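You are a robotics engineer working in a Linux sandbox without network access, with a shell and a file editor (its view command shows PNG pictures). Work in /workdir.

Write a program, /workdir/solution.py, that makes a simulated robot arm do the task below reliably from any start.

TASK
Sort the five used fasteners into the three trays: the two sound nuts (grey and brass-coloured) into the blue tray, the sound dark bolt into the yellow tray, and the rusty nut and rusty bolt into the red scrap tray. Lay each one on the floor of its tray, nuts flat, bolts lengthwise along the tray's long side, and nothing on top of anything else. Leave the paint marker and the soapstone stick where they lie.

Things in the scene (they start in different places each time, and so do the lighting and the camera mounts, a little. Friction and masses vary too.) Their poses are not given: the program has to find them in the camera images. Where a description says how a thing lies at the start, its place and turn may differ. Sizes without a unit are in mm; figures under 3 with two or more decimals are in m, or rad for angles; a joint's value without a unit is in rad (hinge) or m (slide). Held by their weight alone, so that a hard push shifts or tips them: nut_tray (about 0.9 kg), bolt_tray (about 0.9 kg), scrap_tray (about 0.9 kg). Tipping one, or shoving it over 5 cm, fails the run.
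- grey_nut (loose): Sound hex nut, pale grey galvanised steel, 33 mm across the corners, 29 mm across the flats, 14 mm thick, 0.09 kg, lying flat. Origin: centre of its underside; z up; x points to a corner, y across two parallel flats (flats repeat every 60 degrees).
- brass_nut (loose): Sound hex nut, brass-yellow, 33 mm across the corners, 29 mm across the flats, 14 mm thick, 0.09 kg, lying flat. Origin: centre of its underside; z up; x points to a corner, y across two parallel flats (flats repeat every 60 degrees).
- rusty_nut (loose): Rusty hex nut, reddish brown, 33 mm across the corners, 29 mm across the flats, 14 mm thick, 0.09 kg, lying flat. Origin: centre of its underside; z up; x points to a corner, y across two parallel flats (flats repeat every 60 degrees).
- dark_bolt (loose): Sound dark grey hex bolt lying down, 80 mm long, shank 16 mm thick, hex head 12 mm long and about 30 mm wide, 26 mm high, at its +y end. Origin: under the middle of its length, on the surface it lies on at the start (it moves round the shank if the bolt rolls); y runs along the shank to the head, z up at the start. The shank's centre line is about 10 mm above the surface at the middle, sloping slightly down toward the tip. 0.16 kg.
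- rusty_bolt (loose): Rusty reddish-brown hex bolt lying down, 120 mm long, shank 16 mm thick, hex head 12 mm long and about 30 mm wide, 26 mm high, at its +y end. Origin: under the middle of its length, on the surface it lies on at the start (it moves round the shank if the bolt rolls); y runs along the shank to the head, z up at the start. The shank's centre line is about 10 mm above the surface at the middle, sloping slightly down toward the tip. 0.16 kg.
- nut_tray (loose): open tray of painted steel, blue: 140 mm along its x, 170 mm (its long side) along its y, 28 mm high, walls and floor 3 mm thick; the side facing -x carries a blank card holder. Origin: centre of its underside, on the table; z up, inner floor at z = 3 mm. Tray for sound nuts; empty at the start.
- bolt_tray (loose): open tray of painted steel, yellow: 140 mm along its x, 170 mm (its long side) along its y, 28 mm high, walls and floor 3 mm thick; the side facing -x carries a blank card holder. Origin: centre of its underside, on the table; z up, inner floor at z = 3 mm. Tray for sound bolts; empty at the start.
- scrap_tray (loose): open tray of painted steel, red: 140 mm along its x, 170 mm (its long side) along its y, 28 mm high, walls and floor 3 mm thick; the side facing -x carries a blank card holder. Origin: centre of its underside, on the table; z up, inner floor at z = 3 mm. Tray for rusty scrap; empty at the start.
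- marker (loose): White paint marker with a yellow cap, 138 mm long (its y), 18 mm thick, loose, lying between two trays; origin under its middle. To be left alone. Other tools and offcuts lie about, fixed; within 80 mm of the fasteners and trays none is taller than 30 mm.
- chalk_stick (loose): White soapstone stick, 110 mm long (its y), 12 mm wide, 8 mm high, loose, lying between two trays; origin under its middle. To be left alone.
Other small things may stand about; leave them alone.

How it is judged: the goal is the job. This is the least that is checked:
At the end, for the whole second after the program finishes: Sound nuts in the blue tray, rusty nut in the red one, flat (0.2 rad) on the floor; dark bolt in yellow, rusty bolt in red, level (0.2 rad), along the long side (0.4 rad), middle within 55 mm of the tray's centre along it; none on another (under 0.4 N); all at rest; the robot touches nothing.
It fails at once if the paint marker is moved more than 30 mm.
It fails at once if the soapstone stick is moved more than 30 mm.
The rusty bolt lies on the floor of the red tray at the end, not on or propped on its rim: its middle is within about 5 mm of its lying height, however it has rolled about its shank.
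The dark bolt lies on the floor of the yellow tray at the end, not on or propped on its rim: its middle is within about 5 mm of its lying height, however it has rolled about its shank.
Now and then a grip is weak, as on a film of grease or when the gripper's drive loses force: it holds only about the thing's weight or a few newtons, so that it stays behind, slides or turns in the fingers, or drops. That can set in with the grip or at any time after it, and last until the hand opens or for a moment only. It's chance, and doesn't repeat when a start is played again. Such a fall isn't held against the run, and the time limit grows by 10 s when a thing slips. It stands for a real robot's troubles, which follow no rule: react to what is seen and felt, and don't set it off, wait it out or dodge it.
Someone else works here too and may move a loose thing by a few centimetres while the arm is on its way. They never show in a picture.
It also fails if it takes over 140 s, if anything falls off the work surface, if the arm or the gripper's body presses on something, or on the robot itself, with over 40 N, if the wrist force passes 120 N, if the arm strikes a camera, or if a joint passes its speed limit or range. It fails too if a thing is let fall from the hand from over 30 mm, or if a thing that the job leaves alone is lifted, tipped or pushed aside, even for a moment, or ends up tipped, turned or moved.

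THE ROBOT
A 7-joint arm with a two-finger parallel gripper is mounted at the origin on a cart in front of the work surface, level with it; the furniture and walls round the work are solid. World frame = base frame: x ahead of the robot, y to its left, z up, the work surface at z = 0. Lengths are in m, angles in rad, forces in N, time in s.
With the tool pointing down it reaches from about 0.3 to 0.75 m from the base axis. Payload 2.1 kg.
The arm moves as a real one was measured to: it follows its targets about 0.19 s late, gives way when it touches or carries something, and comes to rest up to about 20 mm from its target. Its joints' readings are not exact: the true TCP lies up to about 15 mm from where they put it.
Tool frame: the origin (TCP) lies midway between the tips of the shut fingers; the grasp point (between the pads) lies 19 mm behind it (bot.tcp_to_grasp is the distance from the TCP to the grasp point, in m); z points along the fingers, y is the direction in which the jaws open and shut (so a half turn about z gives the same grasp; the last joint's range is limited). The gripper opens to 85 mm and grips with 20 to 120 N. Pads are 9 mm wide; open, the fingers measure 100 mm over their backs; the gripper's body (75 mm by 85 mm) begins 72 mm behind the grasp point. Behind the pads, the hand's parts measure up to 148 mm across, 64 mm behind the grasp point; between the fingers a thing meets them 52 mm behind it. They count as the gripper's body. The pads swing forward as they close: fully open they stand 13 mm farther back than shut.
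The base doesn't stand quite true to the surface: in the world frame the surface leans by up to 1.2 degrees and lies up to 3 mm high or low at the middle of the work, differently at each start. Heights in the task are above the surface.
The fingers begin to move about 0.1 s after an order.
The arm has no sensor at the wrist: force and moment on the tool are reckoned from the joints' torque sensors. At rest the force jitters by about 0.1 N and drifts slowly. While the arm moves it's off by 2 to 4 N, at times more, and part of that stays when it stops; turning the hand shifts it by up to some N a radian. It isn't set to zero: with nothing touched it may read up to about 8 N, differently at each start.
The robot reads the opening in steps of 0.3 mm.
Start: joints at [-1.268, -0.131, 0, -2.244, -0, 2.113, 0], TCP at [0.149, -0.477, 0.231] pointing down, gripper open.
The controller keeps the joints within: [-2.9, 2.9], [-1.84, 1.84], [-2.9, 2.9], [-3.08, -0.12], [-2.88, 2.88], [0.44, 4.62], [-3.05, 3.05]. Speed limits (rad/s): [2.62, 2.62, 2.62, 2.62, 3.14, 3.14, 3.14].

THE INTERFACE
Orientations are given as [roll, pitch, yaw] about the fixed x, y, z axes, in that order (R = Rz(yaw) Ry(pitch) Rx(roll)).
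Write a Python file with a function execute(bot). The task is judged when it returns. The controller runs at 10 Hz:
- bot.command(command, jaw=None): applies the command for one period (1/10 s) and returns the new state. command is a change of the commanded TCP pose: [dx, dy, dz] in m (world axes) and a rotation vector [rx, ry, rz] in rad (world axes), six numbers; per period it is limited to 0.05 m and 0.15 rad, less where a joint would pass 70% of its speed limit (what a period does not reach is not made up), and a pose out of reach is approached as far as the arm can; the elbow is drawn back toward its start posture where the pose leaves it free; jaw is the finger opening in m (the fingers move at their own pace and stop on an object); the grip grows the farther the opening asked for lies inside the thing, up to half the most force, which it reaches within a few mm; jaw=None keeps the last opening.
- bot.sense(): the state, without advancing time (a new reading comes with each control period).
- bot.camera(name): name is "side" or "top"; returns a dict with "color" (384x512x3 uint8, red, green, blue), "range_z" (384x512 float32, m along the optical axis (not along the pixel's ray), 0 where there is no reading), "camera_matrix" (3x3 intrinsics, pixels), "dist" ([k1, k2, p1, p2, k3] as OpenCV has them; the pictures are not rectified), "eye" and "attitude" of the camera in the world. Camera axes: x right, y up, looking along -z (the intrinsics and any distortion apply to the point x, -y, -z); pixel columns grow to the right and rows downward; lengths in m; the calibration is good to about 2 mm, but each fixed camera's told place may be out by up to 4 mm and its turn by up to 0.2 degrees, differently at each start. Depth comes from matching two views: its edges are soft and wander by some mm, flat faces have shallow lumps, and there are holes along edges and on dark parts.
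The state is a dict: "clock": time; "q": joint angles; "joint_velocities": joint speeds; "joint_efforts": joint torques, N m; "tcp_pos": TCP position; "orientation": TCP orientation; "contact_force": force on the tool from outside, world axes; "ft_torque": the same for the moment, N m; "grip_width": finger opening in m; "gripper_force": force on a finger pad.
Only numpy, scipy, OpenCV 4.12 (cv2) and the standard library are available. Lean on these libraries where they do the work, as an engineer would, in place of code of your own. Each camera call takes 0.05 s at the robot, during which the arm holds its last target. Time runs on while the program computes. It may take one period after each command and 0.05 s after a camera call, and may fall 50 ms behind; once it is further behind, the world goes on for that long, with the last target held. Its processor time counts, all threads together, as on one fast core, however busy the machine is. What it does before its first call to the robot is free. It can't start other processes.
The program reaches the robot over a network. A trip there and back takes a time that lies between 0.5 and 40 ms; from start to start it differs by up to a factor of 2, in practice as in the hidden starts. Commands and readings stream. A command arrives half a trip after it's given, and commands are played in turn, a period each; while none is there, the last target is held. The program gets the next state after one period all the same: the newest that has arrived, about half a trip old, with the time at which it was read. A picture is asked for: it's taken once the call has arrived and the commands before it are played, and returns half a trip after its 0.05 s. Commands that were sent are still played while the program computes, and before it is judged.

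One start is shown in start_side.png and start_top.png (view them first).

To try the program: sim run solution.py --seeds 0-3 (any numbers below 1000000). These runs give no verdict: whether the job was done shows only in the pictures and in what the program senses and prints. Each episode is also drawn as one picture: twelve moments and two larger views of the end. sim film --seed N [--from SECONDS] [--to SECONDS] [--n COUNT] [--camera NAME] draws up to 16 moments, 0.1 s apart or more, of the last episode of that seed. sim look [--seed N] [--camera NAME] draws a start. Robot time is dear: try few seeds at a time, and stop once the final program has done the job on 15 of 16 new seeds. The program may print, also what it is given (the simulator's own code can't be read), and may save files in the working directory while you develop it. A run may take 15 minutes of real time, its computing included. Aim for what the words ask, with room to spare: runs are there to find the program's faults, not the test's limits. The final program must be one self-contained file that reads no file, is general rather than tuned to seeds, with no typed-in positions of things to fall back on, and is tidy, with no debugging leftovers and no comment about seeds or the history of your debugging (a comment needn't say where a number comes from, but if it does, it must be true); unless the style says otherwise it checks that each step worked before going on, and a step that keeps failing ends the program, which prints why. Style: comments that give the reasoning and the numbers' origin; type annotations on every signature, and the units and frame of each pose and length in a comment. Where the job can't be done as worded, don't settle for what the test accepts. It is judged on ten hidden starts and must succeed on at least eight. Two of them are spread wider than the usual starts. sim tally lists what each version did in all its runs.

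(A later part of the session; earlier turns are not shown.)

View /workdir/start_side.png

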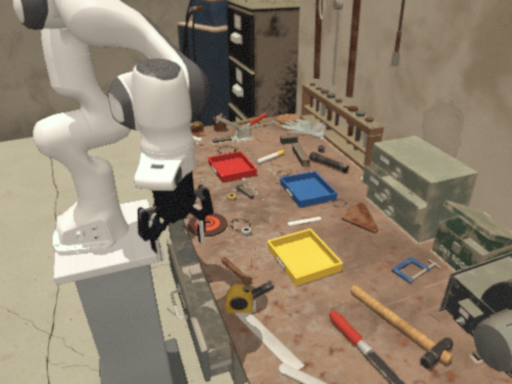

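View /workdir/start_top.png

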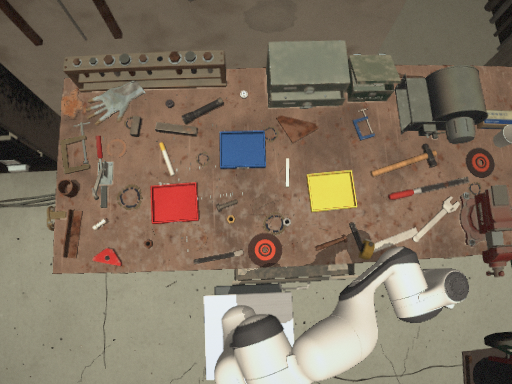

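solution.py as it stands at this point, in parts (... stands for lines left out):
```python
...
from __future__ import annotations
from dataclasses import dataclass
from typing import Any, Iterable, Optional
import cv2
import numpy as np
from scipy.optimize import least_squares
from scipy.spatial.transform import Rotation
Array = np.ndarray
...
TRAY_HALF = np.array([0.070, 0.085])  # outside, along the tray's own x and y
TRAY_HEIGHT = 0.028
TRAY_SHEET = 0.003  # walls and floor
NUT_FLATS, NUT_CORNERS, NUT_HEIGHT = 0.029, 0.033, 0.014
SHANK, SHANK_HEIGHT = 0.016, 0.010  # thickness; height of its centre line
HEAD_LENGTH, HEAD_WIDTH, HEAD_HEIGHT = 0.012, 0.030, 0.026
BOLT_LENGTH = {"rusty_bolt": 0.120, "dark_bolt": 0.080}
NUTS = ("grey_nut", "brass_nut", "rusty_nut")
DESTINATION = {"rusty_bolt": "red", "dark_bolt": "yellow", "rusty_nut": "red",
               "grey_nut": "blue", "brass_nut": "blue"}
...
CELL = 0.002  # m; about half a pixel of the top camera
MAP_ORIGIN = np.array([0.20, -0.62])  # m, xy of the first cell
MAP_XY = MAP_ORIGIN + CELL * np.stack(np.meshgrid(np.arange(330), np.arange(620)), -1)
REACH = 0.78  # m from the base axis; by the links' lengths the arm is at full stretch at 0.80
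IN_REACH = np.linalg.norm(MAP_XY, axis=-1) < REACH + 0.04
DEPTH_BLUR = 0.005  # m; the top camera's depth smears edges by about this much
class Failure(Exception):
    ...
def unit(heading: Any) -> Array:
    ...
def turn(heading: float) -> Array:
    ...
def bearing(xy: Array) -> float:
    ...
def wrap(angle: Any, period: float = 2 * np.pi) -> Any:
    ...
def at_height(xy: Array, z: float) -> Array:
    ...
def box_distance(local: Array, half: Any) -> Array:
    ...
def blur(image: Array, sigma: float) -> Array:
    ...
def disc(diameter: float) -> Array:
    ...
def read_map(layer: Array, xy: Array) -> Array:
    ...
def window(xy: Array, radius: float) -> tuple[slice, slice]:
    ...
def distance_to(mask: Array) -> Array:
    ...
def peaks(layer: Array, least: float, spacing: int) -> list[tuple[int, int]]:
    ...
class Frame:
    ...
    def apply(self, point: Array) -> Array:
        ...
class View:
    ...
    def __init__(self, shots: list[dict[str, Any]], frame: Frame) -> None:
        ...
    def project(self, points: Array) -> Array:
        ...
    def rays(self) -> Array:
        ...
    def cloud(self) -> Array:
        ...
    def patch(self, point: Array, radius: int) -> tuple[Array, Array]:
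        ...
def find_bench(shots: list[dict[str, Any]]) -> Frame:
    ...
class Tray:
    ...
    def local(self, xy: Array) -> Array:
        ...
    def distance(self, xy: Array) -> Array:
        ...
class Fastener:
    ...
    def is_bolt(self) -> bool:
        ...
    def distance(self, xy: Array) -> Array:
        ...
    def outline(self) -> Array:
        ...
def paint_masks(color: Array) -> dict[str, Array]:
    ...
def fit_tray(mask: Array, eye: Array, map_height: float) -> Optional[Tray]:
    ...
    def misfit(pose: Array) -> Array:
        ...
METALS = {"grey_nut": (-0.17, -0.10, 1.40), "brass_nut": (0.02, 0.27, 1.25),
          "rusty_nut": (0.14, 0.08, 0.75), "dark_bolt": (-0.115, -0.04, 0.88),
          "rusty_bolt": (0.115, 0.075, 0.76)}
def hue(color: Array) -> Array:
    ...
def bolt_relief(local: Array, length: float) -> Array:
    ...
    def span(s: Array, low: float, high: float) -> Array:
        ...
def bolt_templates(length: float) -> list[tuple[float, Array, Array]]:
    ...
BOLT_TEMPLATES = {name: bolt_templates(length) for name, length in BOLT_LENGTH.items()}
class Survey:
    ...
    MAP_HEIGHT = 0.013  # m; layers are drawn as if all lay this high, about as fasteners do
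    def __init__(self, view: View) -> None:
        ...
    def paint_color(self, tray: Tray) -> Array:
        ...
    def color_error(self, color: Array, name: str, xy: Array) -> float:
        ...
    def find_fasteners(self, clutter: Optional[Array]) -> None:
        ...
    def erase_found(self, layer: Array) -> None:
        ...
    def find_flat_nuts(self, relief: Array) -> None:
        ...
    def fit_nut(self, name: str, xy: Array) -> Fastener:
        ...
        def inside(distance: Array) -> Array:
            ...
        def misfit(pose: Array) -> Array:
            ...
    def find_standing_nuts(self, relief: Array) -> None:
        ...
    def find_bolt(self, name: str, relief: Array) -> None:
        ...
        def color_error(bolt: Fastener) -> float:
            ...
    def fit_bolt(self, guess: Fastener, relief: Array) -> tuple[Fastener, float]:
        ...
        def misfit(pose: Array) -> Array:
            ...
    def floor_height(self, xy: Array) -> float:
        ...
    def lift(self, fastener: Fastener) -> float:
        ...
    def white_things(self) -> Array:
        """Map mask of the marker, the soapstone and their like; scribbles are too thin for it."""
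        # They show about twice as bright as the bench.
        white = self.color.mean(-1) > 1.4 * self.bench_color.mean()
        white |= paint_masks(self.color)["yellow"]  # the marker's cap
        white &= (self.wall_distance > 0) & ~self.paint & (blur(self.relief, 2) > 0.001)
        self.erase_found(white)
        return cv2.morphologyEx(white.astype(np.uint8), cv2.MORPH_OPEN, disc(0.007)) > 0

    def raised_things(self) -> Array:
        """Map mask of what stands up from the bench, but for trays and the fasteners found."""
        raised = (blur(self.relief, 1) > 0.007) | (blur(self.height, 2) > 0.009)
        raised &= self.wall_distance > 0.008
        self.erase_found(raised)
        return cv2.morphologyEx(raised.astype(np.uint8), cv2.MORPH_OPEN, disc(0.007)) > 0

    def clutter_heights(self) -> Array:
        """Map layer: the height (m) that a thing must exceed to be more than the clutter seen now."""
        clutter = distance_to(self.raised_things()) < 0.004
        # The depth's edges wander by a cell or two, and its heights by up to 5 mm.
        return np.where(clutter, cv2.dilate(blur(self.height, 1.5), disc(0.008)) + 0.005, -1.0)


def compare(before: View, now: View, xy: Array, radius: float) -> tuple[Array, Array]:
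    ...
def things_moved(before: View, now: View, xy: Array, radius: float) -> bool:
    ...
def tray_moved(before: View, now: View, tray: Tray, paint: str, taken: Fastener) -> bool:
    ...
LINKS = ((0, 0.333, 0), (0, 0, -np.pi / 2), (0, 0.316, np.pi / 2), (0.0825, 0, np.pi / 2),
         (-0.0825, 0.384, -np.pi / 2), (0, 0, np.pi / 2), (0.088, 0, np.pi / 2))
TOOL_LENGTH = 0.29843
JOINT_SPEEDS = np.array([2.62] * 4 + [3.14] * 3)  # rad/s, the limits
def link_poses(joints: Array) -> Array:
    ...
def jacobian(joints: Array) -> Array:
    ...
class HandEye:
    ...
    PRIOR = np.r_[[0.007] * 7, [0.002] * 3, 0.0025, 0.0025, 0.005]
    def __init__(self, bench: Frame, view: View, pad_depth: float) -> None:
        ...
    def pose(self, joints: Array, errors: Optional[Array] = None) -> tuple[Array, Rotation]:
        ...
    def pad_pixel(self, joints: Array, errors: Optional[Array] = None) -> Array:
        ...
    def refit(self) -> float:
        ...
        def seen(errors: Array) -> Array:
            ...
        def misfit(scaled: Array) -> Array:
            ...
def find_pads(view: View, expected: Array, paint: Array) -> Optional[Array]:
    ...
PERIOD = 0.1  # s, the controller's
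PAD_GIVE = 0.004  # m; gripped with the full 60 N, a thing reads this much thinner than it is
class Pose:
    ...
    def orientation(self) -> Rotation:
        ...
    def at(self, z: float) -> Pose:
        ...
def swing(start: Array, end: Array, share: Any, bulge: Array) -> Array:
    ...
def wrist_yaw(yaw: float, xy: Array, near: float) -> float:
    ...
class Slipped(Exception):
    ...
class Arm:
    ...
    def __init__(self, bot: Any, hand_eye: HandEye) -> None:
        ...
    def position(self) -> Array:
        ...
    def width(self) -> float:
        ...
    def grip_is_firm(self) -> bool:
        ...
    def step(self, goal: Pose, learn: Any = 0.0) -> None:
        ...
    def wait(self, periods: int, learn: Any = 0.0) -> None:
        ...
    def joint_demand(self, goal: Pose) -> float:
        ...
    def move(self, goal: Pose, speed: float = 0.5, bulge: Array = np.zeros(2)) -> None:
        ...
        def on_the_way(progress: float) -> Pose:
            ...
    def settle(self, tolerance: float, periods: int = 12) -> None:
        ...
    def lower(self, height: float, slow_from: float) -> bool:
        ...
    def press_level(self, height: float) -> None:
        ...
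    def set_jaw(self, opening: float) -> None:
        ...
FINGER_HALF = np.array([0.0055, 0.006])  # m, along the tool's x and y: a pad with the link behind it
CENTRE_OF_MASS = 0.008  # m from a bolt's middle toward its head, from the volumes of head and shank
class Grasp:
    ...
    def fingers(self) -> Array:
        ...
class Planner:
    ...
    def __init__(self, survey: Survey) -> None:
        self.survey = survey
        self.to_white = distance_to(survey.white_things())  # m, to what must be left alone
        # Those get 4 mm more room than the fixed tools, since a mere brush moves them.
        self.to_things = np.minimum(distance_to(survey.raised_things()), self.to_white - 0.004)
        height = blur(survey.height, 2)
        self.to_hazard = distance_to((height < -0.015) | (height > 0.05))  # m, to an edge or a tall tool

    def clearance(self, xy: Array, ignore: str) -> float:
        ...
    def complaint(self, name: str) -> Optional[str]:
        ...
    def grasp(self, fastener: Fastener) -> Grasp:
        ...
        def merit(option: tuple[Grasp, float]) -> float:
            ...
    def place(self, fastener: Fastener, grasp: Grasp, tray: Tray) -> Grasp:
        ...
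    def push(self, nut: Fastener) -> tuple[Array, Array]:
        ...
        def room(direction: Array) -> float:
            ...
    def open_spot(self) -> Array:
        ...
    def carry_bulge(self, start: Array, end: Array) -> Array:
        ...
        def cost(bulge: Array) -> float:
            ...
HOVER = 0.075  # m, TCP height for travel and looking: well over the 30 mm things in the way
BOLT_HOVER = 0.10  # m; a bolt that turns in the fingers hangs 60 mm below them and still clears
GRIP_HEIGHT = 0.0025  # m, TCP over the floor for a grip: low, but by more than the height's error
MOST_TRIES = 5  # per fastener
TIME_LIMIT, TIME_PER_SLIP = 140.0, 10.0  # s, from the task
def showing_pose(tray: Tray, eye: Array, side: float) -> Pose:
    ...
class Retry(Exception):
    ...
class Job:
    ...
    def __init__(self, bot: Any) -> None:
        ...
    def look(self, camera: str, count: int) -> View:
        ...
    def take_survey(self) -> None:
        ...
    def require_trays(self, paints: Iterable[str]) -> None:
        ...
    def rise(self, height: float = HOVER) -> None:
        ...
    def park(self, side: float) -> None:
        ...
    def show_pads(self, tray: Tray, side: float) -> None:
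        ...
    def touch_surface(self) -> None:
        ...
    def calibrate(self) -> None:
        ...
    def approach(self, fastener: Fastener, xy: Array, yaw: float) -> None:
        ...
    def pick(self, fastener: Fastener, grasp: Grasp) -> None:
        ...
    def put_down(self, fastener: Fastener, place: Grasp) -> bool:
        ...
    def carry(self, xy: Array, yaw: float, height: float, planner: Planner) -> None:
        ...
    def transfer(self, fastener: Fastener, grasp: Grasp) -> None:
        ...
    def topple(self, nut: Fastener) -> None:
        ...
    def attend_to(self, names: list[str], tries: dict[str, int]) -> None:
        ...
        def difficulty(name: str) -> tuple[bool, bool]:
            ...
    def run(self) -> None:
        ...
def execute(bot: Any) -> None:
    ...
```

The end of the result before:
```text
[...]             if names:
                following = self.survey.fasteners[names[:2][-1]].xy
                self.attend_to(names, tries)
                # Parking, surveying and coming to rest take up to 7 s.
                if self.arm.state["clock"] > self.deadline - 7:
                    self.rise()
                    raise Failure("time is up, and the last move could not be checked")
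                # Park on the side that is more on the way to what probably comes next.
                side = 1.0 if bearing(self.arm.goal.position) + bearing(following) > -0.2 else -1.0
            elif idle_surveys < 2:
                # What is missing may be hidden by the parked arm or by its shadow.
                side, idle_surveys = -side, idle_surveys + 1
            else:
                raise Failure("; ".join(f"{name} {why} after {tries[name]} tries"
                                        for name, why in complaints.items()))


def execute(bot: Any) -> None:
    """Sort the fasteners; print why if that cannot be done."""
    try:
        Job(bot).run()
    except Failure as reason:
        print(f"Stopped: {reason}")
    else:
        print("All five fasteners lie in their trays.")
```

```bash
cd /workdir && sed -n 320,450p solution.py
```

```bash
cd /workdir && sed -n 980,1050p solution.py; cat rd.py; ls; ls data
```

```text
        # The mask takes in bare bench beyond the ends, so that a longer tool fits badly.
        mask = box_distance(local, [length / 2 + 0.022, 0.020]) < 0
        templates.append((heading, (bolt_relief(local, length) * mask).astype(np.float32),
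                          mask.astype(np.float32)))
    return templates


BOLT_TEMPLATES = {name: bolt_templates(length) for name, length in BOLT_LENGTH.items()}


class Survey:
    """What the top camera shows: map layers, trays and fasteners."""

    MAP_HEIGHT = 0.013  # m; layers are drawn as if all lay this high, about as fasteners do

    def __init__(self, view: View) -> None:
        self.view = view
        pixels = view.project(at_height(MAP_XY, self.MAP_HEIGHT)).astype(np.float32)
        self.color = cv2.remap(view.color, pixels, None, cv2.INTER_LINEAR)
        valid = view.depth > 0
        z = np.clip(view.cloud()[..., 2], -0.03, 0.3) * valid
        z = blur(z, 0.7) / np.maximum(blur(valid, 0.7), 1e-6)
        self.height = cv2.remap(z, pixels, None, cv2.INTER_LINEAR)  # m above the surface
        # Taking away whatever is wider than 50 mm leaves small things without the depth's lumps.
        ground = cv2.morphologyEx(blur(np.maximum(self.height, -0.006), 2), cv2.MORPH_OPEN,
                                  np.ones((25, 25), np.uint8))
        self.relief = self.height - blur(ground, 4) - 0.001  # m; an opening rides 1 mm low
        bare = np.abs(self.height[::4, ::4]) < 0.003
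        self.bench_color = np.median(self.color[::4, ::4][bare], 0)
        self.paint = np.zeros(self.height.shape, bool)
        self.wall_distance = np.ones(self.height.shape, np.float32)  # m, negative inside a tray
        self.trays: dict[str, Tray] = {}
        for name, mask in paint_masks(self.color).items():
            tray = fit_tray(mask, view.eye, self.MAP_HEIGHT)
            if tray is not None:
                self.trays[name] = tray
                near = window(tray.xy, 0.16)
                distance = tray.distance(MAP_XY[near])
                self.wall_distance[near] = np.minimum(self.wall_distance[near], distance)
                self.paint[near] |= mask[near] & (distance < 0.008)
        self.fasteners: dict[str, Fastener] = {}

    def paint_color(self, tray: Tray) -> Array:
        """The colour of a tray's floor."""
        return np.median(self.color[window(tray.xy, 0.05)][::3, ::3], (0, 1))

    def color_error(self, color: Array, name: str, xy: Array) -> float:
        """How far a colour seen at xy (m) is from the named fastener's; under 0.1 for the part itself."""
        colors = color[None]
        for tray in self.trays.values():
            if tray.distance(xy) < 0:  # so small a part has up to a fifth of the paint blurred into it
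                shares = np.linspace(0, 0.2, 5)[:, None]
                colors = np.maximum(color - shares * self.paint_color(tray), 1) / (1 - shares)
        *tint, brightness = METALS[name]
        tint_error = np.linalg.norm(hue(colors) - hue(self.bench_color) - tint, axis=1)
        excess = np.log(colors.mean(1) / self.bench_color.mean() / brightness)
        # Shade can make a part darker, but nothing makes it as bright as the white marker.
        return float(np.min(tint_error + np.maximum(-0.2 * excess, 0.4 * excess)))

    def find_fasteners(self, clutter: Optional[Array]) -> None:
        """Fill in `fasteners`. `clutter` is an earlier survey's `clutter_heights`, if there is one."""
        # The relief of what could be a fastener: less the walls, and the smear on both their sides.
        smear = 0.016 * np.exp(-0.5 * (self.wall_distance / 0.007) ** 2) * (self.wall_distance > 0)
        relief = np.clip(self.relief - smear, 0, 0.04) * ~(self.paint & (self.wall_distance > -0.015))
        relief *= (self.height > -0.008) & (self.height < 0.07)  # not off the bench, and not the arm
        if clutter is not None:
            relief *= blur(self.height, 1.5) > clutter
        for name in BOLT_LENGTH:
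            self.find_bolt(name, relief)
            self.erase_found(relief)
        self.find_flat_nuts(relief)
        if clutter is not None:
            self.erase_found(relief)
            self.find_standing_nuts(relief)

    def erase_found(self, layer: Array) -> None:
        """Clear a map layer over the fasteners found so far, and over their smear."""
        for fastener in self.fasteners.values():
            near = window(fastener.xy, 0.08)
            layer[near] *= fastener.distance(MAP_XY[near]) > 0.007

    def find_flat_nuts(self, relief: Array) -> None:
        """A flat nut is a raised ring round a black hole; the ring's colour names it."""
        # Rust differs most from the hole in its strongest channel. The darkest things in a clear
        # picture have a quarter of the bench's brightness; what they have beyond that is glare.
        bright = self.color.max(-1) / self.bench_color.max()
        bright = np.maximum(bright - max(np.percentile(bright[IN_REACH], 0.02) - 0.25, 0), 0.1)
        hollow = blur(bright, 4) / blur(bright, 1.2)
        circle = unit(np.arange(16) * np.pi / 8)
        found = []
        for cell in peaks(hollow * (blur(relief, 2) > 0.005) * IN_REACH, 1.4, 9):
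            xy = MAP_XY[cell]
            ring = xy + 0.011 * circle  # halfway between the hole and the flats
            contrast = np.sort(read_map(bright, ring))[2] / bright[cell]  # of its dimmer side
            if contrast > 1.6 and np.median(read_map(relief, xy + 0.028 * circle)) < 0.007:
                color = np.median(read_map(self.color, ring), 0)
                faint = max(np.log(2.8 / contrast), 0)  # even the rusty nut usually reaches 2.8
                found += [(self.color_error(color, name, xy) + 0.3 * faint, name, cell) for name in NUTS]
        taken = set()
        for error, name, cell in sorted(found):
            if error < 0.23 and name not in self.fasteners and cell not in taken:
                taken.add(cell)
                self.fasteners[name] = self.fit_nut(name, MAP_XY[cell])

    def fit_nut(self, name: str, xy: Array) -> Fastener:
        """Refine a nut's place (m) and find its corners by fitting its picture to the raw pixels."""
        top = np.r_[xy, NUT_HEIGHT + self.floor_height(xy)]
        colors, points = self.view.patch(top, 8)
        near = np.linalg.norm(points - xy, axis=1) < 0.020
        colors, offsets = colors[near], points[near] - xy
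        parallax = (self.view.eye[:2] - xy) * NUT_HEIGHT / self.view.eye[2]  # m, top to foot
        # The surround may be lit on one side and shaded on the other.
        angle = np.arctan2(offsets[:, 1], offsets[:, 0])
        surround = np.c_[np.ones(len(angle)), unit(angle), unit(2 * angle)]

        def inside(distance: Array) -> Array:
            return (1 - np.tanh(distance / 0.002)) / 2  # edges are about half a pixel soft

        def misfit(pose: Array) -> Array:
            local = offsets - pose[:2]
            normals = unit(pose[2] + np.radians([30, 90, 150])).T
            face = inside(np.abs(local @ normals).max(1) - NUT_FLATS / 2)
            whole = np.maximum(inside(np.abs((local - parallax) @ normals).max(1) - NUT_FLATS / 2), face)
            hole = inside(np.linalg.norm(local, axis=1) - 0.0075)  # its radius in the pictures
            design = np.c_[hole, face - hole, whole - face, surround * (1 - whole)[:, None]]
            return (design @ np.linalg.lstsq(design, colors, rcond=None)[0] - colors).ravel()

        start = min((np.array([0, 0, corner]) for corner in np.radians(np.arange(0, 60, 6))),
                    key=lambda pose: np.linalg.norm(misfit(pose)))
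        pose = least_squares(misfit, start, x_scale=[0.001, 0.001, 0.1], max_nfev=8).x
        return Fastener(name, xy + pose[:2], pose[2])
```

```text
            grasp, penalty = option
            return min(grasp.clearance, 0.010) + 0.02 * min(grasp.clearance, 0.04) - penalty

        for grasp, _ in options:
            grasp.clearance = self.clearance(grasp.fingers(), fastener.name)
            grasp.yaw = wrist_yaw(grasp.yaw, grasp.xy, bearing(grasp.xy))
        return max(options, key=merit)[0]

    def place(self, fastener: Fastener, grasp: Grasp, tray: Tray) -> Grasp:
        """Where to let go of a fastener held by `grasp`, so that it lies clear of all else."""
        along = float((grasp.xy - fastener.xy) @ unit(fastener.heading))  # m, the hold's offset
        opening = (SHANK if fastener.is_bolt else NUT_FLATS) + 0.014  # m: 7 mm free on each side
        # Things that share a tray keep to their own sides of it (m, tray frame).
        side = -np.sign(tray.xy @ unit(tray.yaw))  # the long side nearer to the robot
        wanted = {"rusty_bolt": (0.026 * side, 0), "rusty_nut": (-0.028 * side, 0), "dark_bolt": (0, 0),
                  "grey_nut": (0, 0.036), "brass_nut": (0, -0.036)}[fastener.name]
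        if fastener.is_bolt:
            yaws = [wrist_yaw(tray.yaw + np.pi / 2, tray.xy, grasp.yaw)]
            lengthwise = [0.0]  # m, places to try along the tray
        else:
            yaws = [wrist_yaw(tray.yaw + quarter, tray.xy, grasp.yaw) for quarter in (0, np.pi / 2)]
            lengthwise = [-0.05, -0.036, 0.0, 0.036, 0.05]
        options = []
        for local in np.array([(x, y) for x in np.arange(-0.039, 0.04, 0.013) for y in lengthwise]):
            for yaw in yaws:
                heading = fastener.heading + yaw - grasp.yaw
                laid = Fastener(fastener.name, tray.xy + turn(tray.yaw) @ local, heading)
                place = Grasp(laid.xy + along * unit(heading), yaw, opening)
                footprint = np.vstack([laid.outline(), place.fingers()])
                place.clearance = self.clearance(footprint, fastener.name)
                # Room comes first, up to 17 mm; then an easy reach, its own side, and little turning.
                stretch = max(np.linalg.norm(place.xy) - (REACH - 0.03), 0)
                options.append((min(place.clearance, 0.017) - 0.05 * np.linalg.norm(local - wanted)
                                - 0.4 * stretch - 0.001 * abs(yaw - grasp.yaw), place))
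        return max(options, key=lambda option: option[0])[1]

    def push(self, nut: Fastener) -> tuple[Array, Array]:
        """Where (m) the shut fingertips start and end a push that topples a standing nut."""
        def room(direction: Array) -> float:
            # The fingers come down 25 mm behind it, and it lands up to 50 mm ahead.
            line = np.outer(np.linspace(-0.033, 0.050, 14), direction)
            return self.clearance(nut.xy + line, nut.name)

        # Square to a face if there is room, otherwise up to 25 degrees off.
        lengthwise = unit(nut.heading)
        direction = max(unit(nut.heading + np.radians([90, 65, 115, -90, -65, -115])),
                        key=lambda option: min(room(option), 0.015) - 0.02 * abs(option @ lengthwise))
        # Its top has to go 13 mm to pass the balance; the rest allows for some sliding.
        return nut.xy - 0.025 * direction, nut.xy + 0.014 * direction

    def open_spot(self) -> Array:
        """A bare place (m) to touch the surface at, as near the middle of the work as can be."""
        middle = 0.75 * np.mean([tray.xy for tray in self.survey.trays.values()], 0)
        # 70 mm of room is safe even if a neighbour is moved by a few centimetres meanwhile.
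        room = np.minimum.reduce([self.to_things, self.to_hazard, self.survey.wall_distance])
        merit = np.minimum(room, 0.07) - 0.1 * np.linalg.norm(MAP_XY - middle, axis=-1)
        return MAP_XY[np.unravel_index(merit.argmax(), merit.shape)]

    def carry_bulge(self, start: Array, end: Array) -> Array:
        """The bend (m) of the way from `start` to `end` (m) on which a drop does the least harm."""
        others = [tray for tray in self.survey.trays.values() if tray.distance(end) > 0]

        def cost(bulge: Array) -> float:
            way = swing(start, end, np.linspace(0, 1, 30), bulge)
            steps, way = np.linalg.norm(np.diff(way, axis=0), axis=1), way[1:]
            # A bolt reaches 70 mm from the fingers, and may roll a little on landing.
            harm = sum(np.clip(1 - read_map(layer, way) / 0.09, 0, 1) ** 2
                       for layer in (self.to_white, self.to_hazard))
            awkward = sum(tray.distance(way) < 0.02 for tray in others)  # hard to fetch from there
            radius = np.linalg.norm(way, axis=1)
            strained = (radius > REACH - 0.02) | (radius < 0.33)
import pickle,glob,numpy as np,cv2,sys
import m as old, solution as m
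from solution import *
from plot import plot
np.set_printoptions(precision=3,suppress=True,linewidth=200)
def load(d):
    log,ev,si,to=pickle.load(open(d+'/log.pkl','rb'));pics=[]
    for i in range(len(glob.glob(d+'/p*.pkl'))):pics+=pickle.load(open(d+f'/p{i}.pkl','rb'))
    return log,ev,si,to,pics
def groups(pics,name):
    G={}
    for n,k,p in pics:
        if n==name:G.setdefault(k,[]).append(p)
    return G
def plog(log,t0=0,t1=999):
    L=[l for l in log if t0<l[2]['clock']<t1];g=lambda k:np.array([l[2][k] for l in L])
    plot(g('clock'),[('xy',g('tcp_pos')[:,:2]),('z mm',g('tcp_pos')[:,2]*1e3,-15,105),('F',g('contact_force')),('T',g('ft_torque')),('width,force',np.c_[g('grip_width')*1e3,g('gripper_force')],0,80),('q',g('q'))],'pics/p.png',H=230)
def sight(d):
    log,ev,si,to,pics=load(d);G=groups(pics,'top');F=find_bench(G[0]);H=HandEye(F,View(G[0],F),.0187);o=[]
    for k in list(G)[1:4]:
        v=View(G[k],F);q=log[k][2]['q'];e=H.pad_pixel(q);px=[p for qq,p in si if np.allclose(q,qq,atol=.01)]
        print([p-e for p in px],q,[(H.pad_pixel(log[k+j][2]['q'])-e).round(2) for j in(-2,-1,1)])
        c=np.round(e).astype(int)-20;a=cv2.resize(v.color[c[1]:c[1]+40,c[0]:c[0]+40,::-1].astype('u1'),None,fx=8,fy=8,interpolation=0)
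        for p,col in[(e,(0,255,0))]+[(p,(255,0,255)) for p in px]:cv2.circle(a,tuple(((p-c+.5)*8).astype(int).tolist()),2,col,-1)
        o.append(a)
    return np.hstack(o)
def errs(d):
    log,ev,si,to,pics=load(d);G=groups(pics,'top');F=find_bench(G[0]);H=HandEye(F,View(G[0],F),.0187);cur={}
    for e in ev:
        if e[0]=='survey':
            if 'release' in cur and cur['plan'][1].name in e[1]:
                f0=cur['plan'][1];f=e[1][f0.name]
                p0,R0=H.pose(cur['grip'][1]['q']);p1,R1=H.pose(cur['release'][1]['q'])
                a=R0.inv().apply(np.r_[f0.xy,p0[2]]-p0)[:2]*1e3;b=R1.inv().apply(np.r_[f.xy,p1[2]]-p1)[:2]*1e3
                print(f0.name,'in tool at pick',a.round(1),'at place',b.round(1),'yaws',round(cur['plan'][2].yaw,2),round(cur['plan'][3].yaw,2),'turn',round(wrap(f.heading-f0.heading-cur['plan'][3].yaw+cur['plan'][2].yaw,2*np.pi if f.is_bolt else np.pi/3),2))
            cur={};H.errors=e[3]
        else:cur[e[0]]=e
def surveys(d):
    log,ev,si,to,pics=load(d);T=groups(pics,'top');F=find_bench(T[0]);cl=None
    for k in T:
        if k and len(T[k])==4:
            S=Survey(View(T[k],F));S.find_fasteners(cl)
            if cl is None and len(S.fasteners)==5:cl=S.clutter_heights()
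            yield log[k-1][2]['clock'],S
def zoom(S,xy,r=.11,k=4):
    w=window(xy,r);a=S.color[w][...,::-1].astype('u1');b=cv2.applyColorMap(((S.relief[w]+.005)/.035*255).clip(0,255).astype('u1'),cv2.COLORMAP_TURBO)
    return cv2.resize(np.vstack([x.transpose(1,0,2)[::-1,::-1] for x in(a,b)]),(110*k,220*k),interpolation=cv2.INTER_CUBIC)
al.py
base.py
cap.py
ch.py
cov.py
data
dev.py
draw.py
exp1.py
exp2.py
fa.py
grab.py
harness.py
hx.py
inj1.py
inj2.py
inject.py
kin.py
m.py
mg.py
ns.py
o2.py
ortho.py
pics
plot.py
rd.py
solution.py
start_side.png
start_top.png
tc.py
tp.py
v1.py
v2.py
e1_12
e2_13
e2_14
e2_15
g0.pkl
g1.pkl
g10.pkl
g11.pkl
g2.pkl
g3.pkl
g4.pkl
g5.pkl
g6.pkl
g7.pkl
g8.pkl
g9.pkl
r2411703
r2436529
r2451769
r2463350
r2467400
r2468232
r2617218
r2617659
r2618177
r2644840
r2686954
r2725567
r2736072
r2736608
r2741395
```

```bash
cd /workdir && cat > lw.py <<'E'
import pickle,numpy as np,cv2
from solution import *
o=[]
for i in range(12):
    d=pickle.load(open(f'data/g{i}.pkl','rb'))
    S=Survey(View(d['top'],find_bench(d['top'])));S.find_fasteners(None)
    h=blur(S.height,3)
    a=cv2.applyColorMap(((h+.005)/.02*255).clip(0,255).astype('u1'),cv2.COLORMAP_TURBO)
    c=S.color[...,::-1].astype('u1').copy()
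    P=Planner(S);sp=P.open_spot()
    r=S.raised_things()
    c[r]=c[r]*.5+np.array([0,0,127])
    w=S.white_things();c[w]=c[w]*.5+np.array([0,127,0])
    p=tuple(((sp-MAP_ORIGIN)/CELL).astype(int).tolist())
    for x in(a,c):cv2.circle(x,p,4,(255,0,255),-1)
    print(i,sp,read_map(h,sp))
    o.append(np.vstack([x.transpose(1,0,2)[::-1,::-1] for x in(c,a)]))
cv2.imwrite('pics/t.png',np.vstack([np.hstack(o[:3]),np.hstack(o[3:6])]))
cv2.imwrite('pics/t2.png',np.vstack([np.hstack(o[6:9]),np.hstack(o[9:])]))
E
python lw.py
```

View /workdir/pics/t.png

```text
0 [0.424 0.038] 0.0008689982
1 [0.476 0.012] -0.0010395697
2 [0.414 0.028] 0.002925007
3 [ 0.424 -0.004] -0.0025085895
4 [ 0.448 -0.05 ] 0.0034790998
5 [0.43  0.006] -0.0009912436
6 [0.458 0.018] -0.0020865602
7 [0.434 0.016] 0.0063690892
8 [0.422 0.   ] -0.00022591255
9 [ 0.4   -0.052] -0.0013504393
10 [0.462 0.024] -0.00026714682
11 [0.41  0.042] -0.00046030595
```

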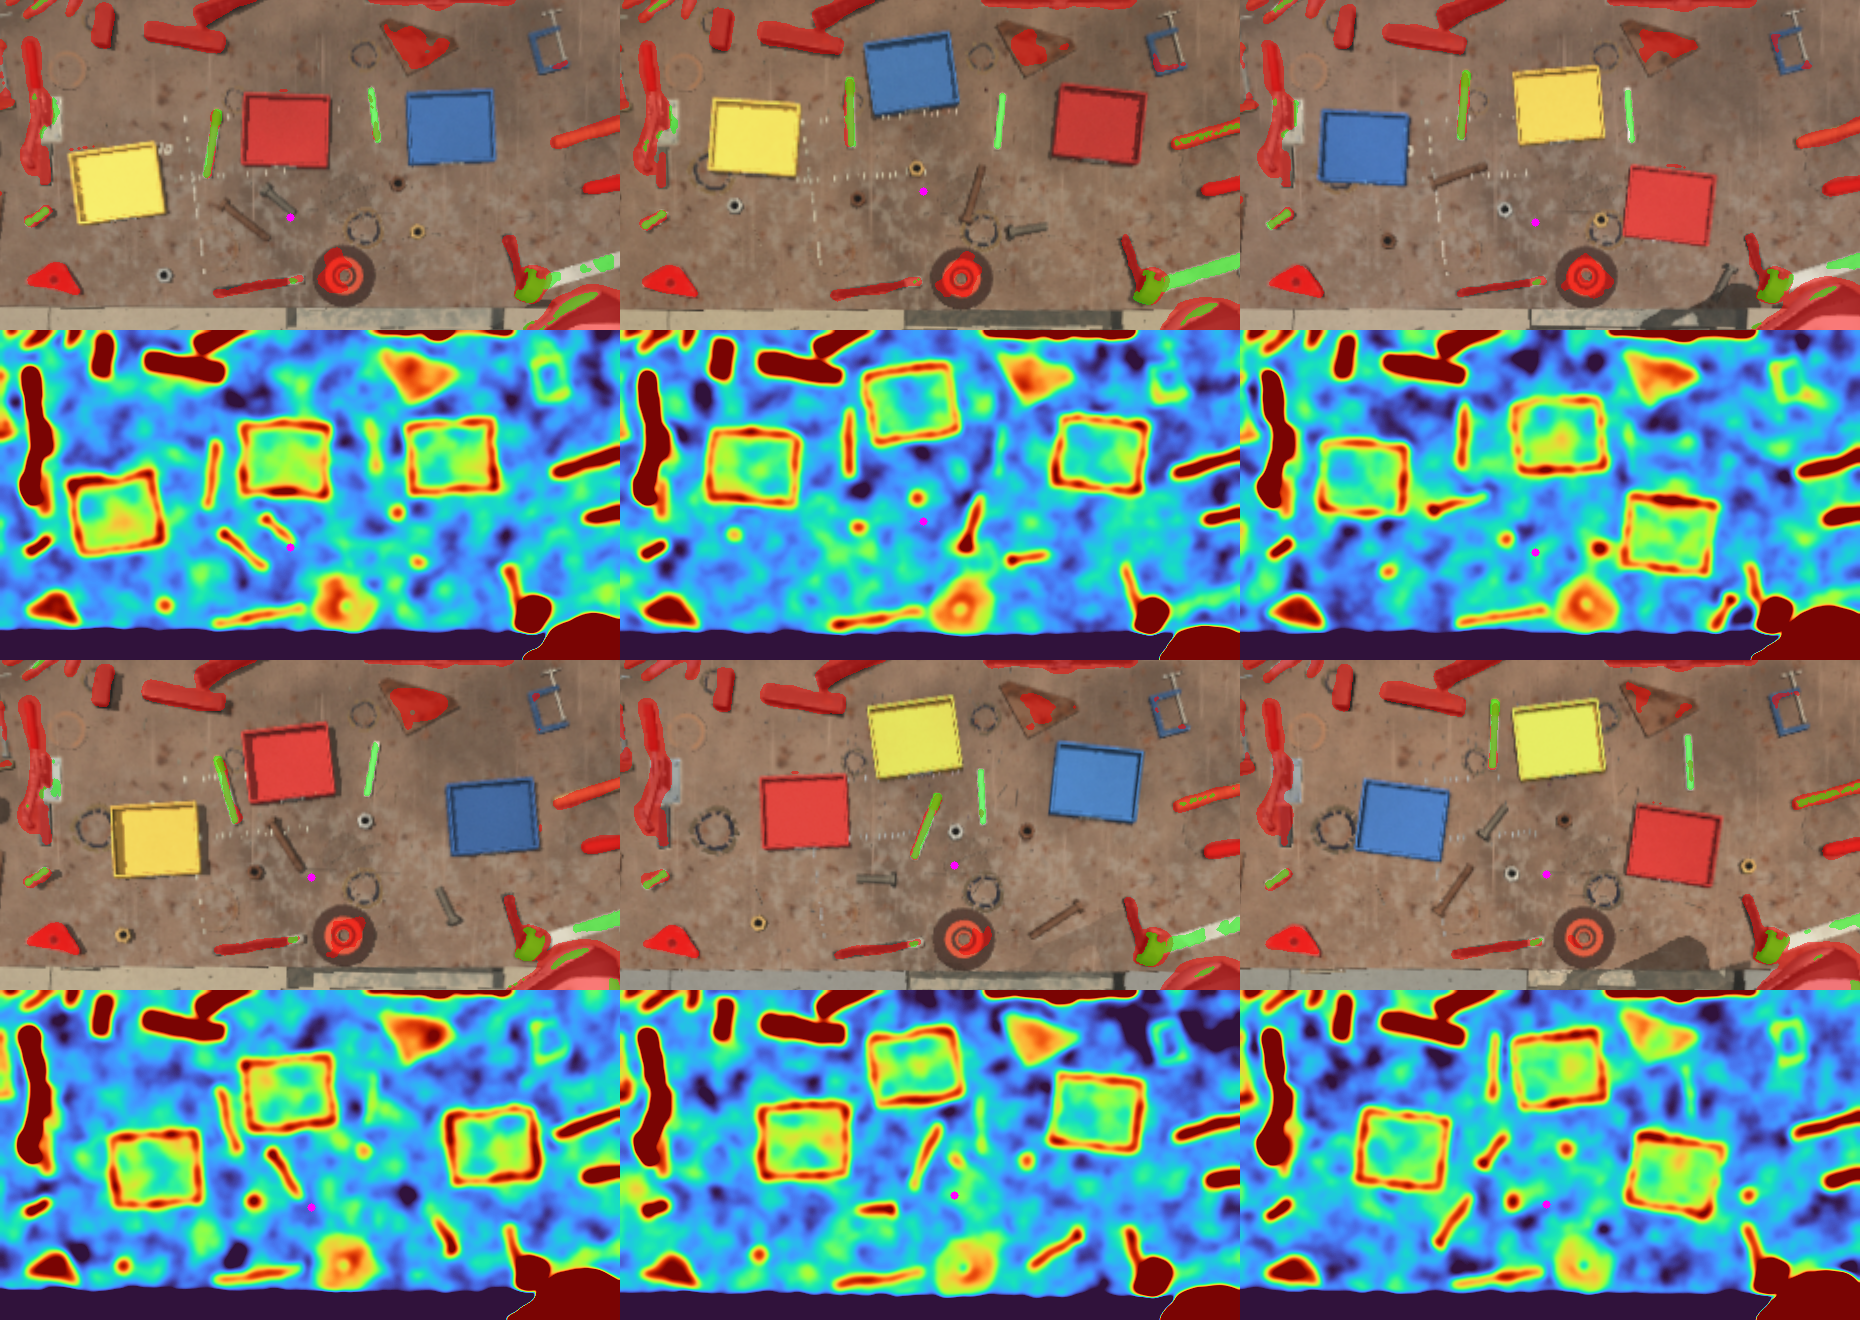

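```bash
cd /workdir && python - <<'E'
s=open('solution.py').read()
s=s.replace('''    def clutter_heights(self) -> Array:''','''    def flat_things(self) -> Array:
        """Map mask of discs and plates: too low for `raised_things`, but wider than the depth's lumps."""
        flat = (blur(self.height, 3) > 0.0045) & (self.wall_distance > 0.015)
        self.erase_found(flat)
        return cv2.morphologyEx(flat.astype(np.uint8), cv2.MORPH_OPEN, disc(0.06)) > 0

    def clutter_heights(self) -> Array:''')
s=s.replace('''        self.to_things = np.minimum(distance_to(survey.raised_things()), self.to_white - 0.004)
''','''        self.to_things = np.minimum(distance_to(survey.raised_things() | survey.flat_things()),
                                    self.to_white - 0.004)
''')
s=s.replace("(blur(self.relief, 2) > 0.001)\n        self.erase_found(white)","(blur(self.relief, 2) > -0.001)\n        self.erase_found(white)")
open('solution.py','w').write(s)
E
cat > lw.py <<'E'
import pickle,numpy as np,cv2,time
from solution import *
o=[]
for i in range(12):
    d=pickle.load(open(f'data/g{i}.pkl','rb'))
    S=Survey(View(d['top'],find_bench(d['top'])))
    P=Planner(S);sp=P.open_spot()
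    S.find_fasteners(None)
    t=time.process_time();fl=S.flat_things();t=time.process_time()-t
    c=S.color[...,::-1].astype('u1').copy()
    r=S.raised_things()
    c[fl]=c[fl]*.5+np.array([127,0,0])
    c[r]=c[r]*.5+np.array([0,0,127])
    w=S.white_things();c[w]=c[w]*.5+np.array([0,127,0])
    p=tuple(((sp-MAP_ORIGIN)/CELL).astype(int).tolist())
    cv2.circle(c,p,4,(255,0,255),-1)
    P=Planner(S)
    print(i,sp,round(min(float(f.distance(sp)) for f in S.fasteners.values()),3),round(t,3),[round(P.grasp(f).clearance,3) for f in S.fasteners.values()])
    o.append(c.transpose(1,0,2)[::-1,::-1])
cv2.imwrite('pics/t.png',np.vstack([np.hstack(o[k:k+3]) for k in(0,3,6,9)]))
E
python lw.py
```

View /workdir/pics/t.png

```text
0 [ 0.44 -0.04] 0.067 0.012 [0.028, 0.032, 0.083, 0.08, 0.038]
1 [0.434 0.016] 0.072 0.012 [0.055, 0.075, 0.04, 0.078, 0.047]
2 [0.406 0.008] 0.072 0.013 [0.031, 0.032, 0.08, 0.023, 0.083]
3 [ 0.438 -0.052] 0.061 0.012 [0.034, 0.081, 0.048, 0.037, 0.055]
4 [ 0.43  -0.044] 0.07 0.011 [0.112, 0.058, 0.019, 0.095, 0.046]
5 [ 0.43 -0.01] 0.069 0.012 [0.043, 0.058, 0.034, 0.056, 0.077]
6 [0.418 0.034] 0.066 0.012 [0.115, 0.033, 0.051, 0.042, 0.042]
7 [ 0.416 -0.05 ] 0.065 0.014 [0.036, 0.089, 0.069, 0.049, 0.041]
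8 [0.422 0.   ] 0.098 0.018 [0.112, 0.008, 0.038, 0.038, 0.037]
9 [ 0.4   -0.052] 0.105 0.018 [0.028, 0.056, 0.032, 0.061, 0.042]
10 [0.408 0.018] 0.069 0.017 [0.03, 0.075, 0.091, 0.04, 0.103]
11 [0.392 0.036] 0.069 0.019 [0.01, 0.063, 0.024, 0.026, 0.087]
```

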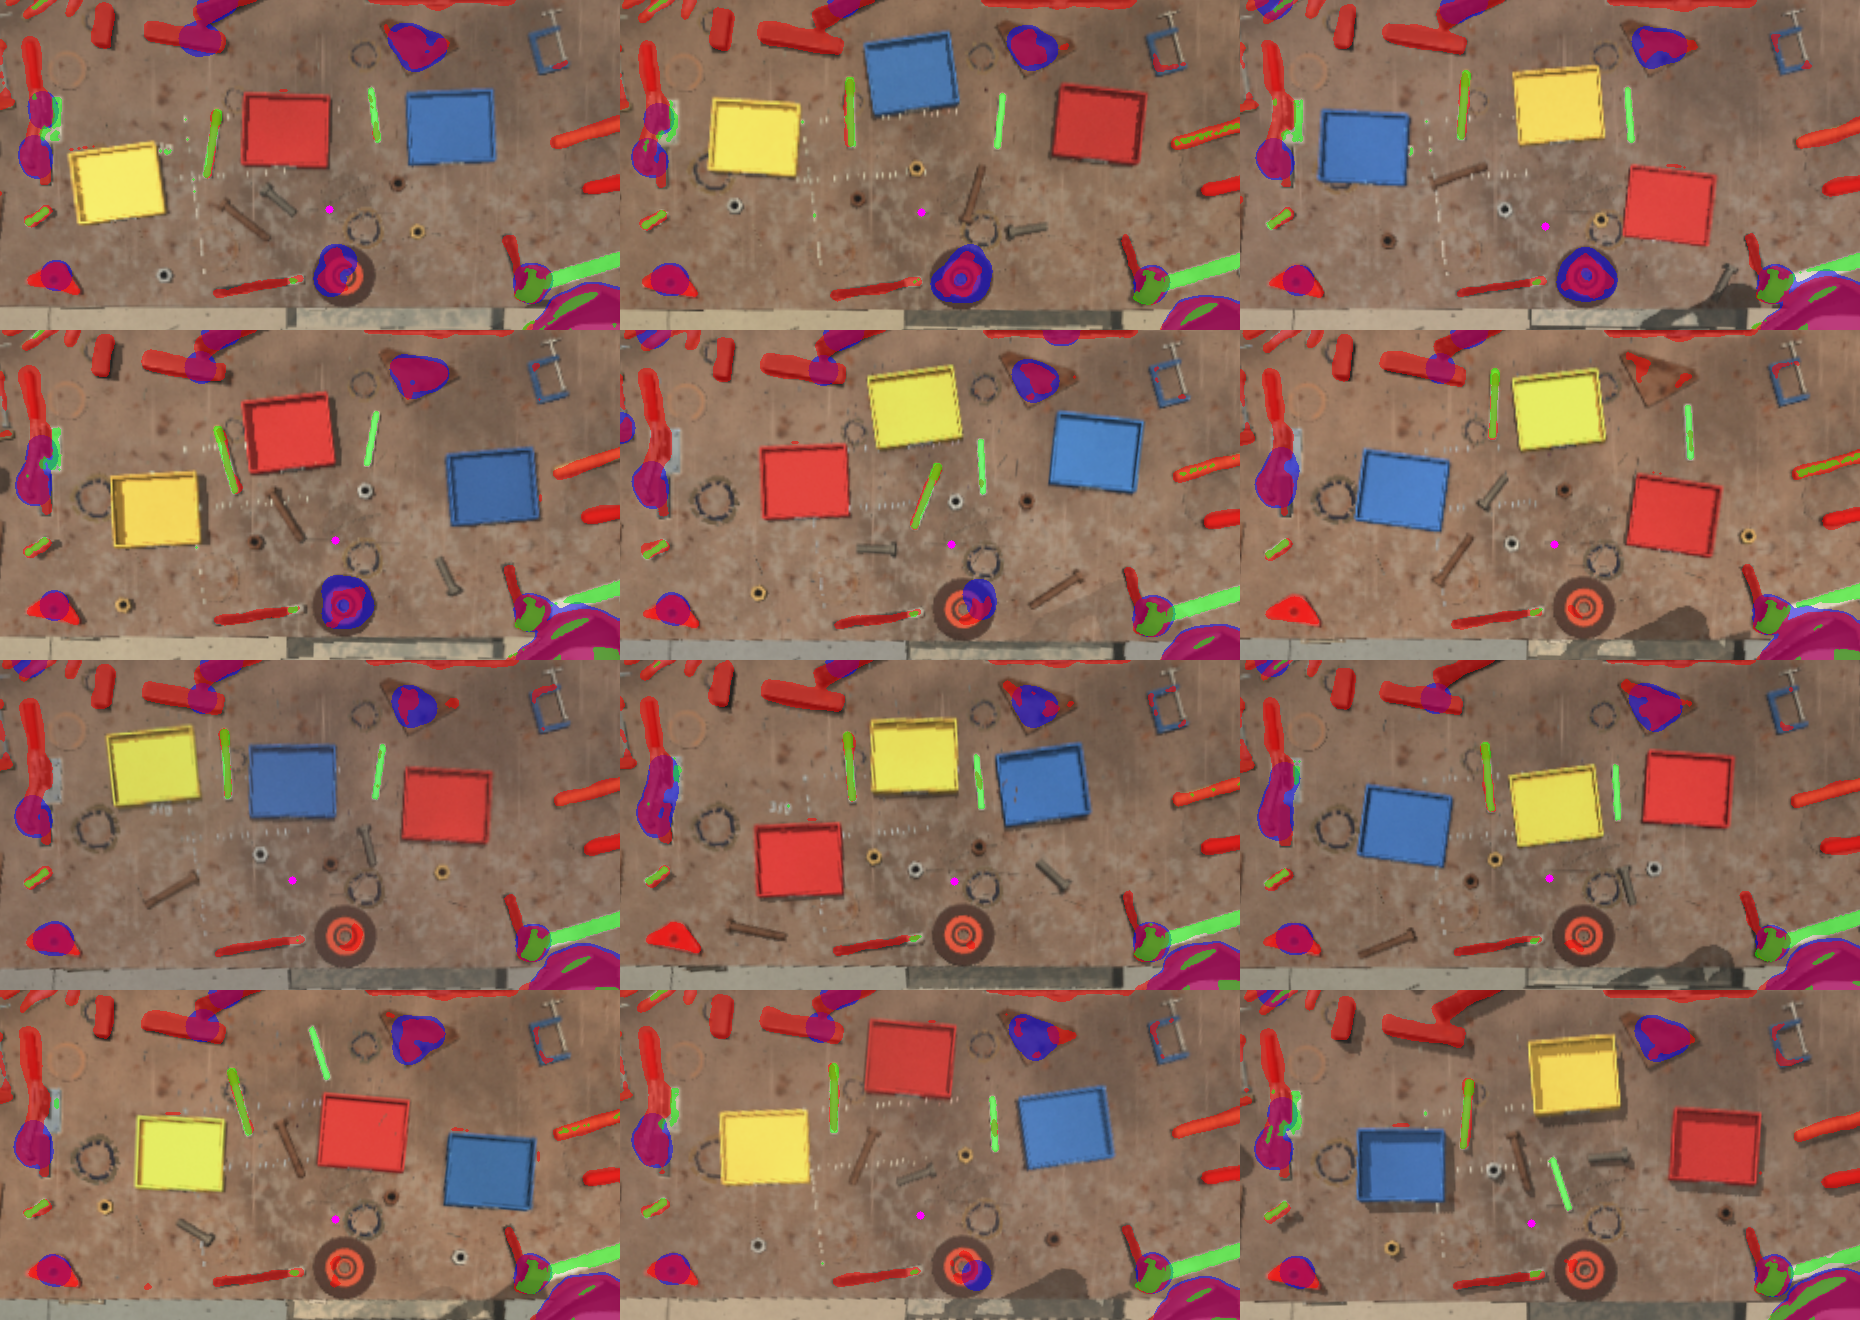

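```bash
cd /workdir && sed -i 's/(blur(self.relief, 2) > -0.001)/(blur(self.relief, 2) > 0.001)/' solution.py && cat > dz.py <<'E'
import pickle,numpy as np,cv2,time
from solution import *
np.set_printoptions(precision=1,suppress=True,linewidth=200)
for i in range(12):
    d=pickle.load(open(f'data/g{i}.pkl','rb'))
    S=Survey(View(d['top'],find_bench(d['top'])))
    c=np.array([.306,-.07]);r=np.linalg.norm(MAP_XY-c,axis=-1)
    prof=np.array([np.median(S.height[(r>a)&(r<a+.01)]) for a in np.arange(0,.1,.01)])*1e3
    dark=np.array([np.median(S.color.mean(-1)[(r>a)&(r<a+.01)]) for a in np.arange(0,.1,.01)])/S.bench_color.mean()
    bare=(distance_to(S.raised_things())>.04)&(S.wall_distance>.04)&(r>.1)&(MAP_XY[...,0]>.29)&(MAP_XY[...,0]<.6)&(np.abs(MAP_XY[...,1])<.4)
    h=blur(np.clip(S.height,-.004,.008),6)
    print(i,prof,dark*10,np.percentile(h[bare],[50,95,99.9])*1e3,np.percentile(h[r<.05],[1,10,50])*1e3)
E
python dz.py
```

```text
0 [ 4.   9.1 11.1  8.6  8.   6.2  1.5 -0.1 -0.  -0.7] [ 9.3  9.1  9.6 10.6  5.9  5.9  9.4 10.2 10.1 10.3] [-0.3  2.   3.5] [3.5 5.4 7. ]
1 [ 7.8 11.1 10.7  9.4  8.   6.3  1.5 -0.7 -0.7 -0.4] [ 9.1  9.  10.3 10.3  5.8  5.8  9.3  9.7  9.7  9.3] [-0.4  2.   3.4] [4.3 5.7 7.4]
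2 [ 6.9 10.9 11.4  9.8  8.   6.   1.1 -1.1 -1.3 -1.3] [ 9.5  9.3  9.5 10.6  6.   6.   9.5 10.3 10.2 10.4] [-0.5  1.5  3.2] [4.5 5.9 7.5]
3 [ 5.4 10.1 10.1  8.5  7.4  6.2  1.6 -1.  -1.6 -2.2] [ 9.4  8.9  9.6 10.4  5.8  5.8  8.7 10.  10.1 10.2] [-0.4  2.3  4.1] [3.  5.1 7.3]
4 [ 2.2  7.   8.5  8.2  6.8  5.6  2.  -0.1 -0.4 -0.4] [9.3 8.8 9.3 9.9 5.8 5.7 8.6 9.7 9.7 9.9] [-0.4  2.5  3.9] [3.6 4.8 6.5]
5 [ 1.   6.7  7.9  6.8  5.6  3.9 -0.5 -2.3 -2.  -1.9] [ 9.2  9.   9.3 10.2  5.8  5.8  9.1  9.9  9.9  9.9] [-0.5  1.9  2.7] [2.1 3.7 5.6]
6 [ 2.4  7.5  8.7  7.6  7.1  5.9  1.9 -0.3 -0.8 -1.1] [ 9.3  9.1  9.6 10.5  6.3  6.3  9.1  9.9  9.8  9.8] [-0.3  1.7  3.5] [3.9 5.3 6.6]
7 [ 3.6  6.4  7.3  6.5  5.2  4.6  1.2 -1.4 -1.8 -2.3] [ 9.6  8.8 10.  10.5  5.7  5.8  8.6  9.7  9.6  9.4] [-0.3  2.5  4.5] [1.7 3.7 5.4]
8 [ 3.5  7.4  7.9  7.1  6.6  4.8 -0.3 -1.8 -1.5 -1.2] [ 9.2  9.1  9.9 10.7  5.7  5.8  9.5 10.3 10.3 10.3] [-0.3  2.6  3.9] [3.  4.5 6.4]
9 [ 1.5  6.9  7.7  6.8  6.   4.8 -0.6 -1.8 -1.5 -1.3] [ 9.4  9.   9.2 10.3  5.8  5.8  9.2 10.3 10.3 10.4] [-0.4  2.3  3.9] [1.3 3.8 5.9]
10 [ 4.   9.1  9.6  7.8  6.5  5.4  1.4 -1.3 -1.2 -1.7] [ 9.2  9.5  9.8 10.7  6.3  6.4  9.2  9.8  9.9  9.9] [-0.1  2.3  3.8] [4.2 5.3 6.8]
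11 [ 3.   6.1  6.8  6.8  6.3  5.4  1.2  0.2 -0.  -0.2] [ 7.9  9.  10.4 10.   6.   5.8  8.6  9.7  9.8  9.5] [-0.3  2.5  4.7] [3.6 4.5 5.8]
```

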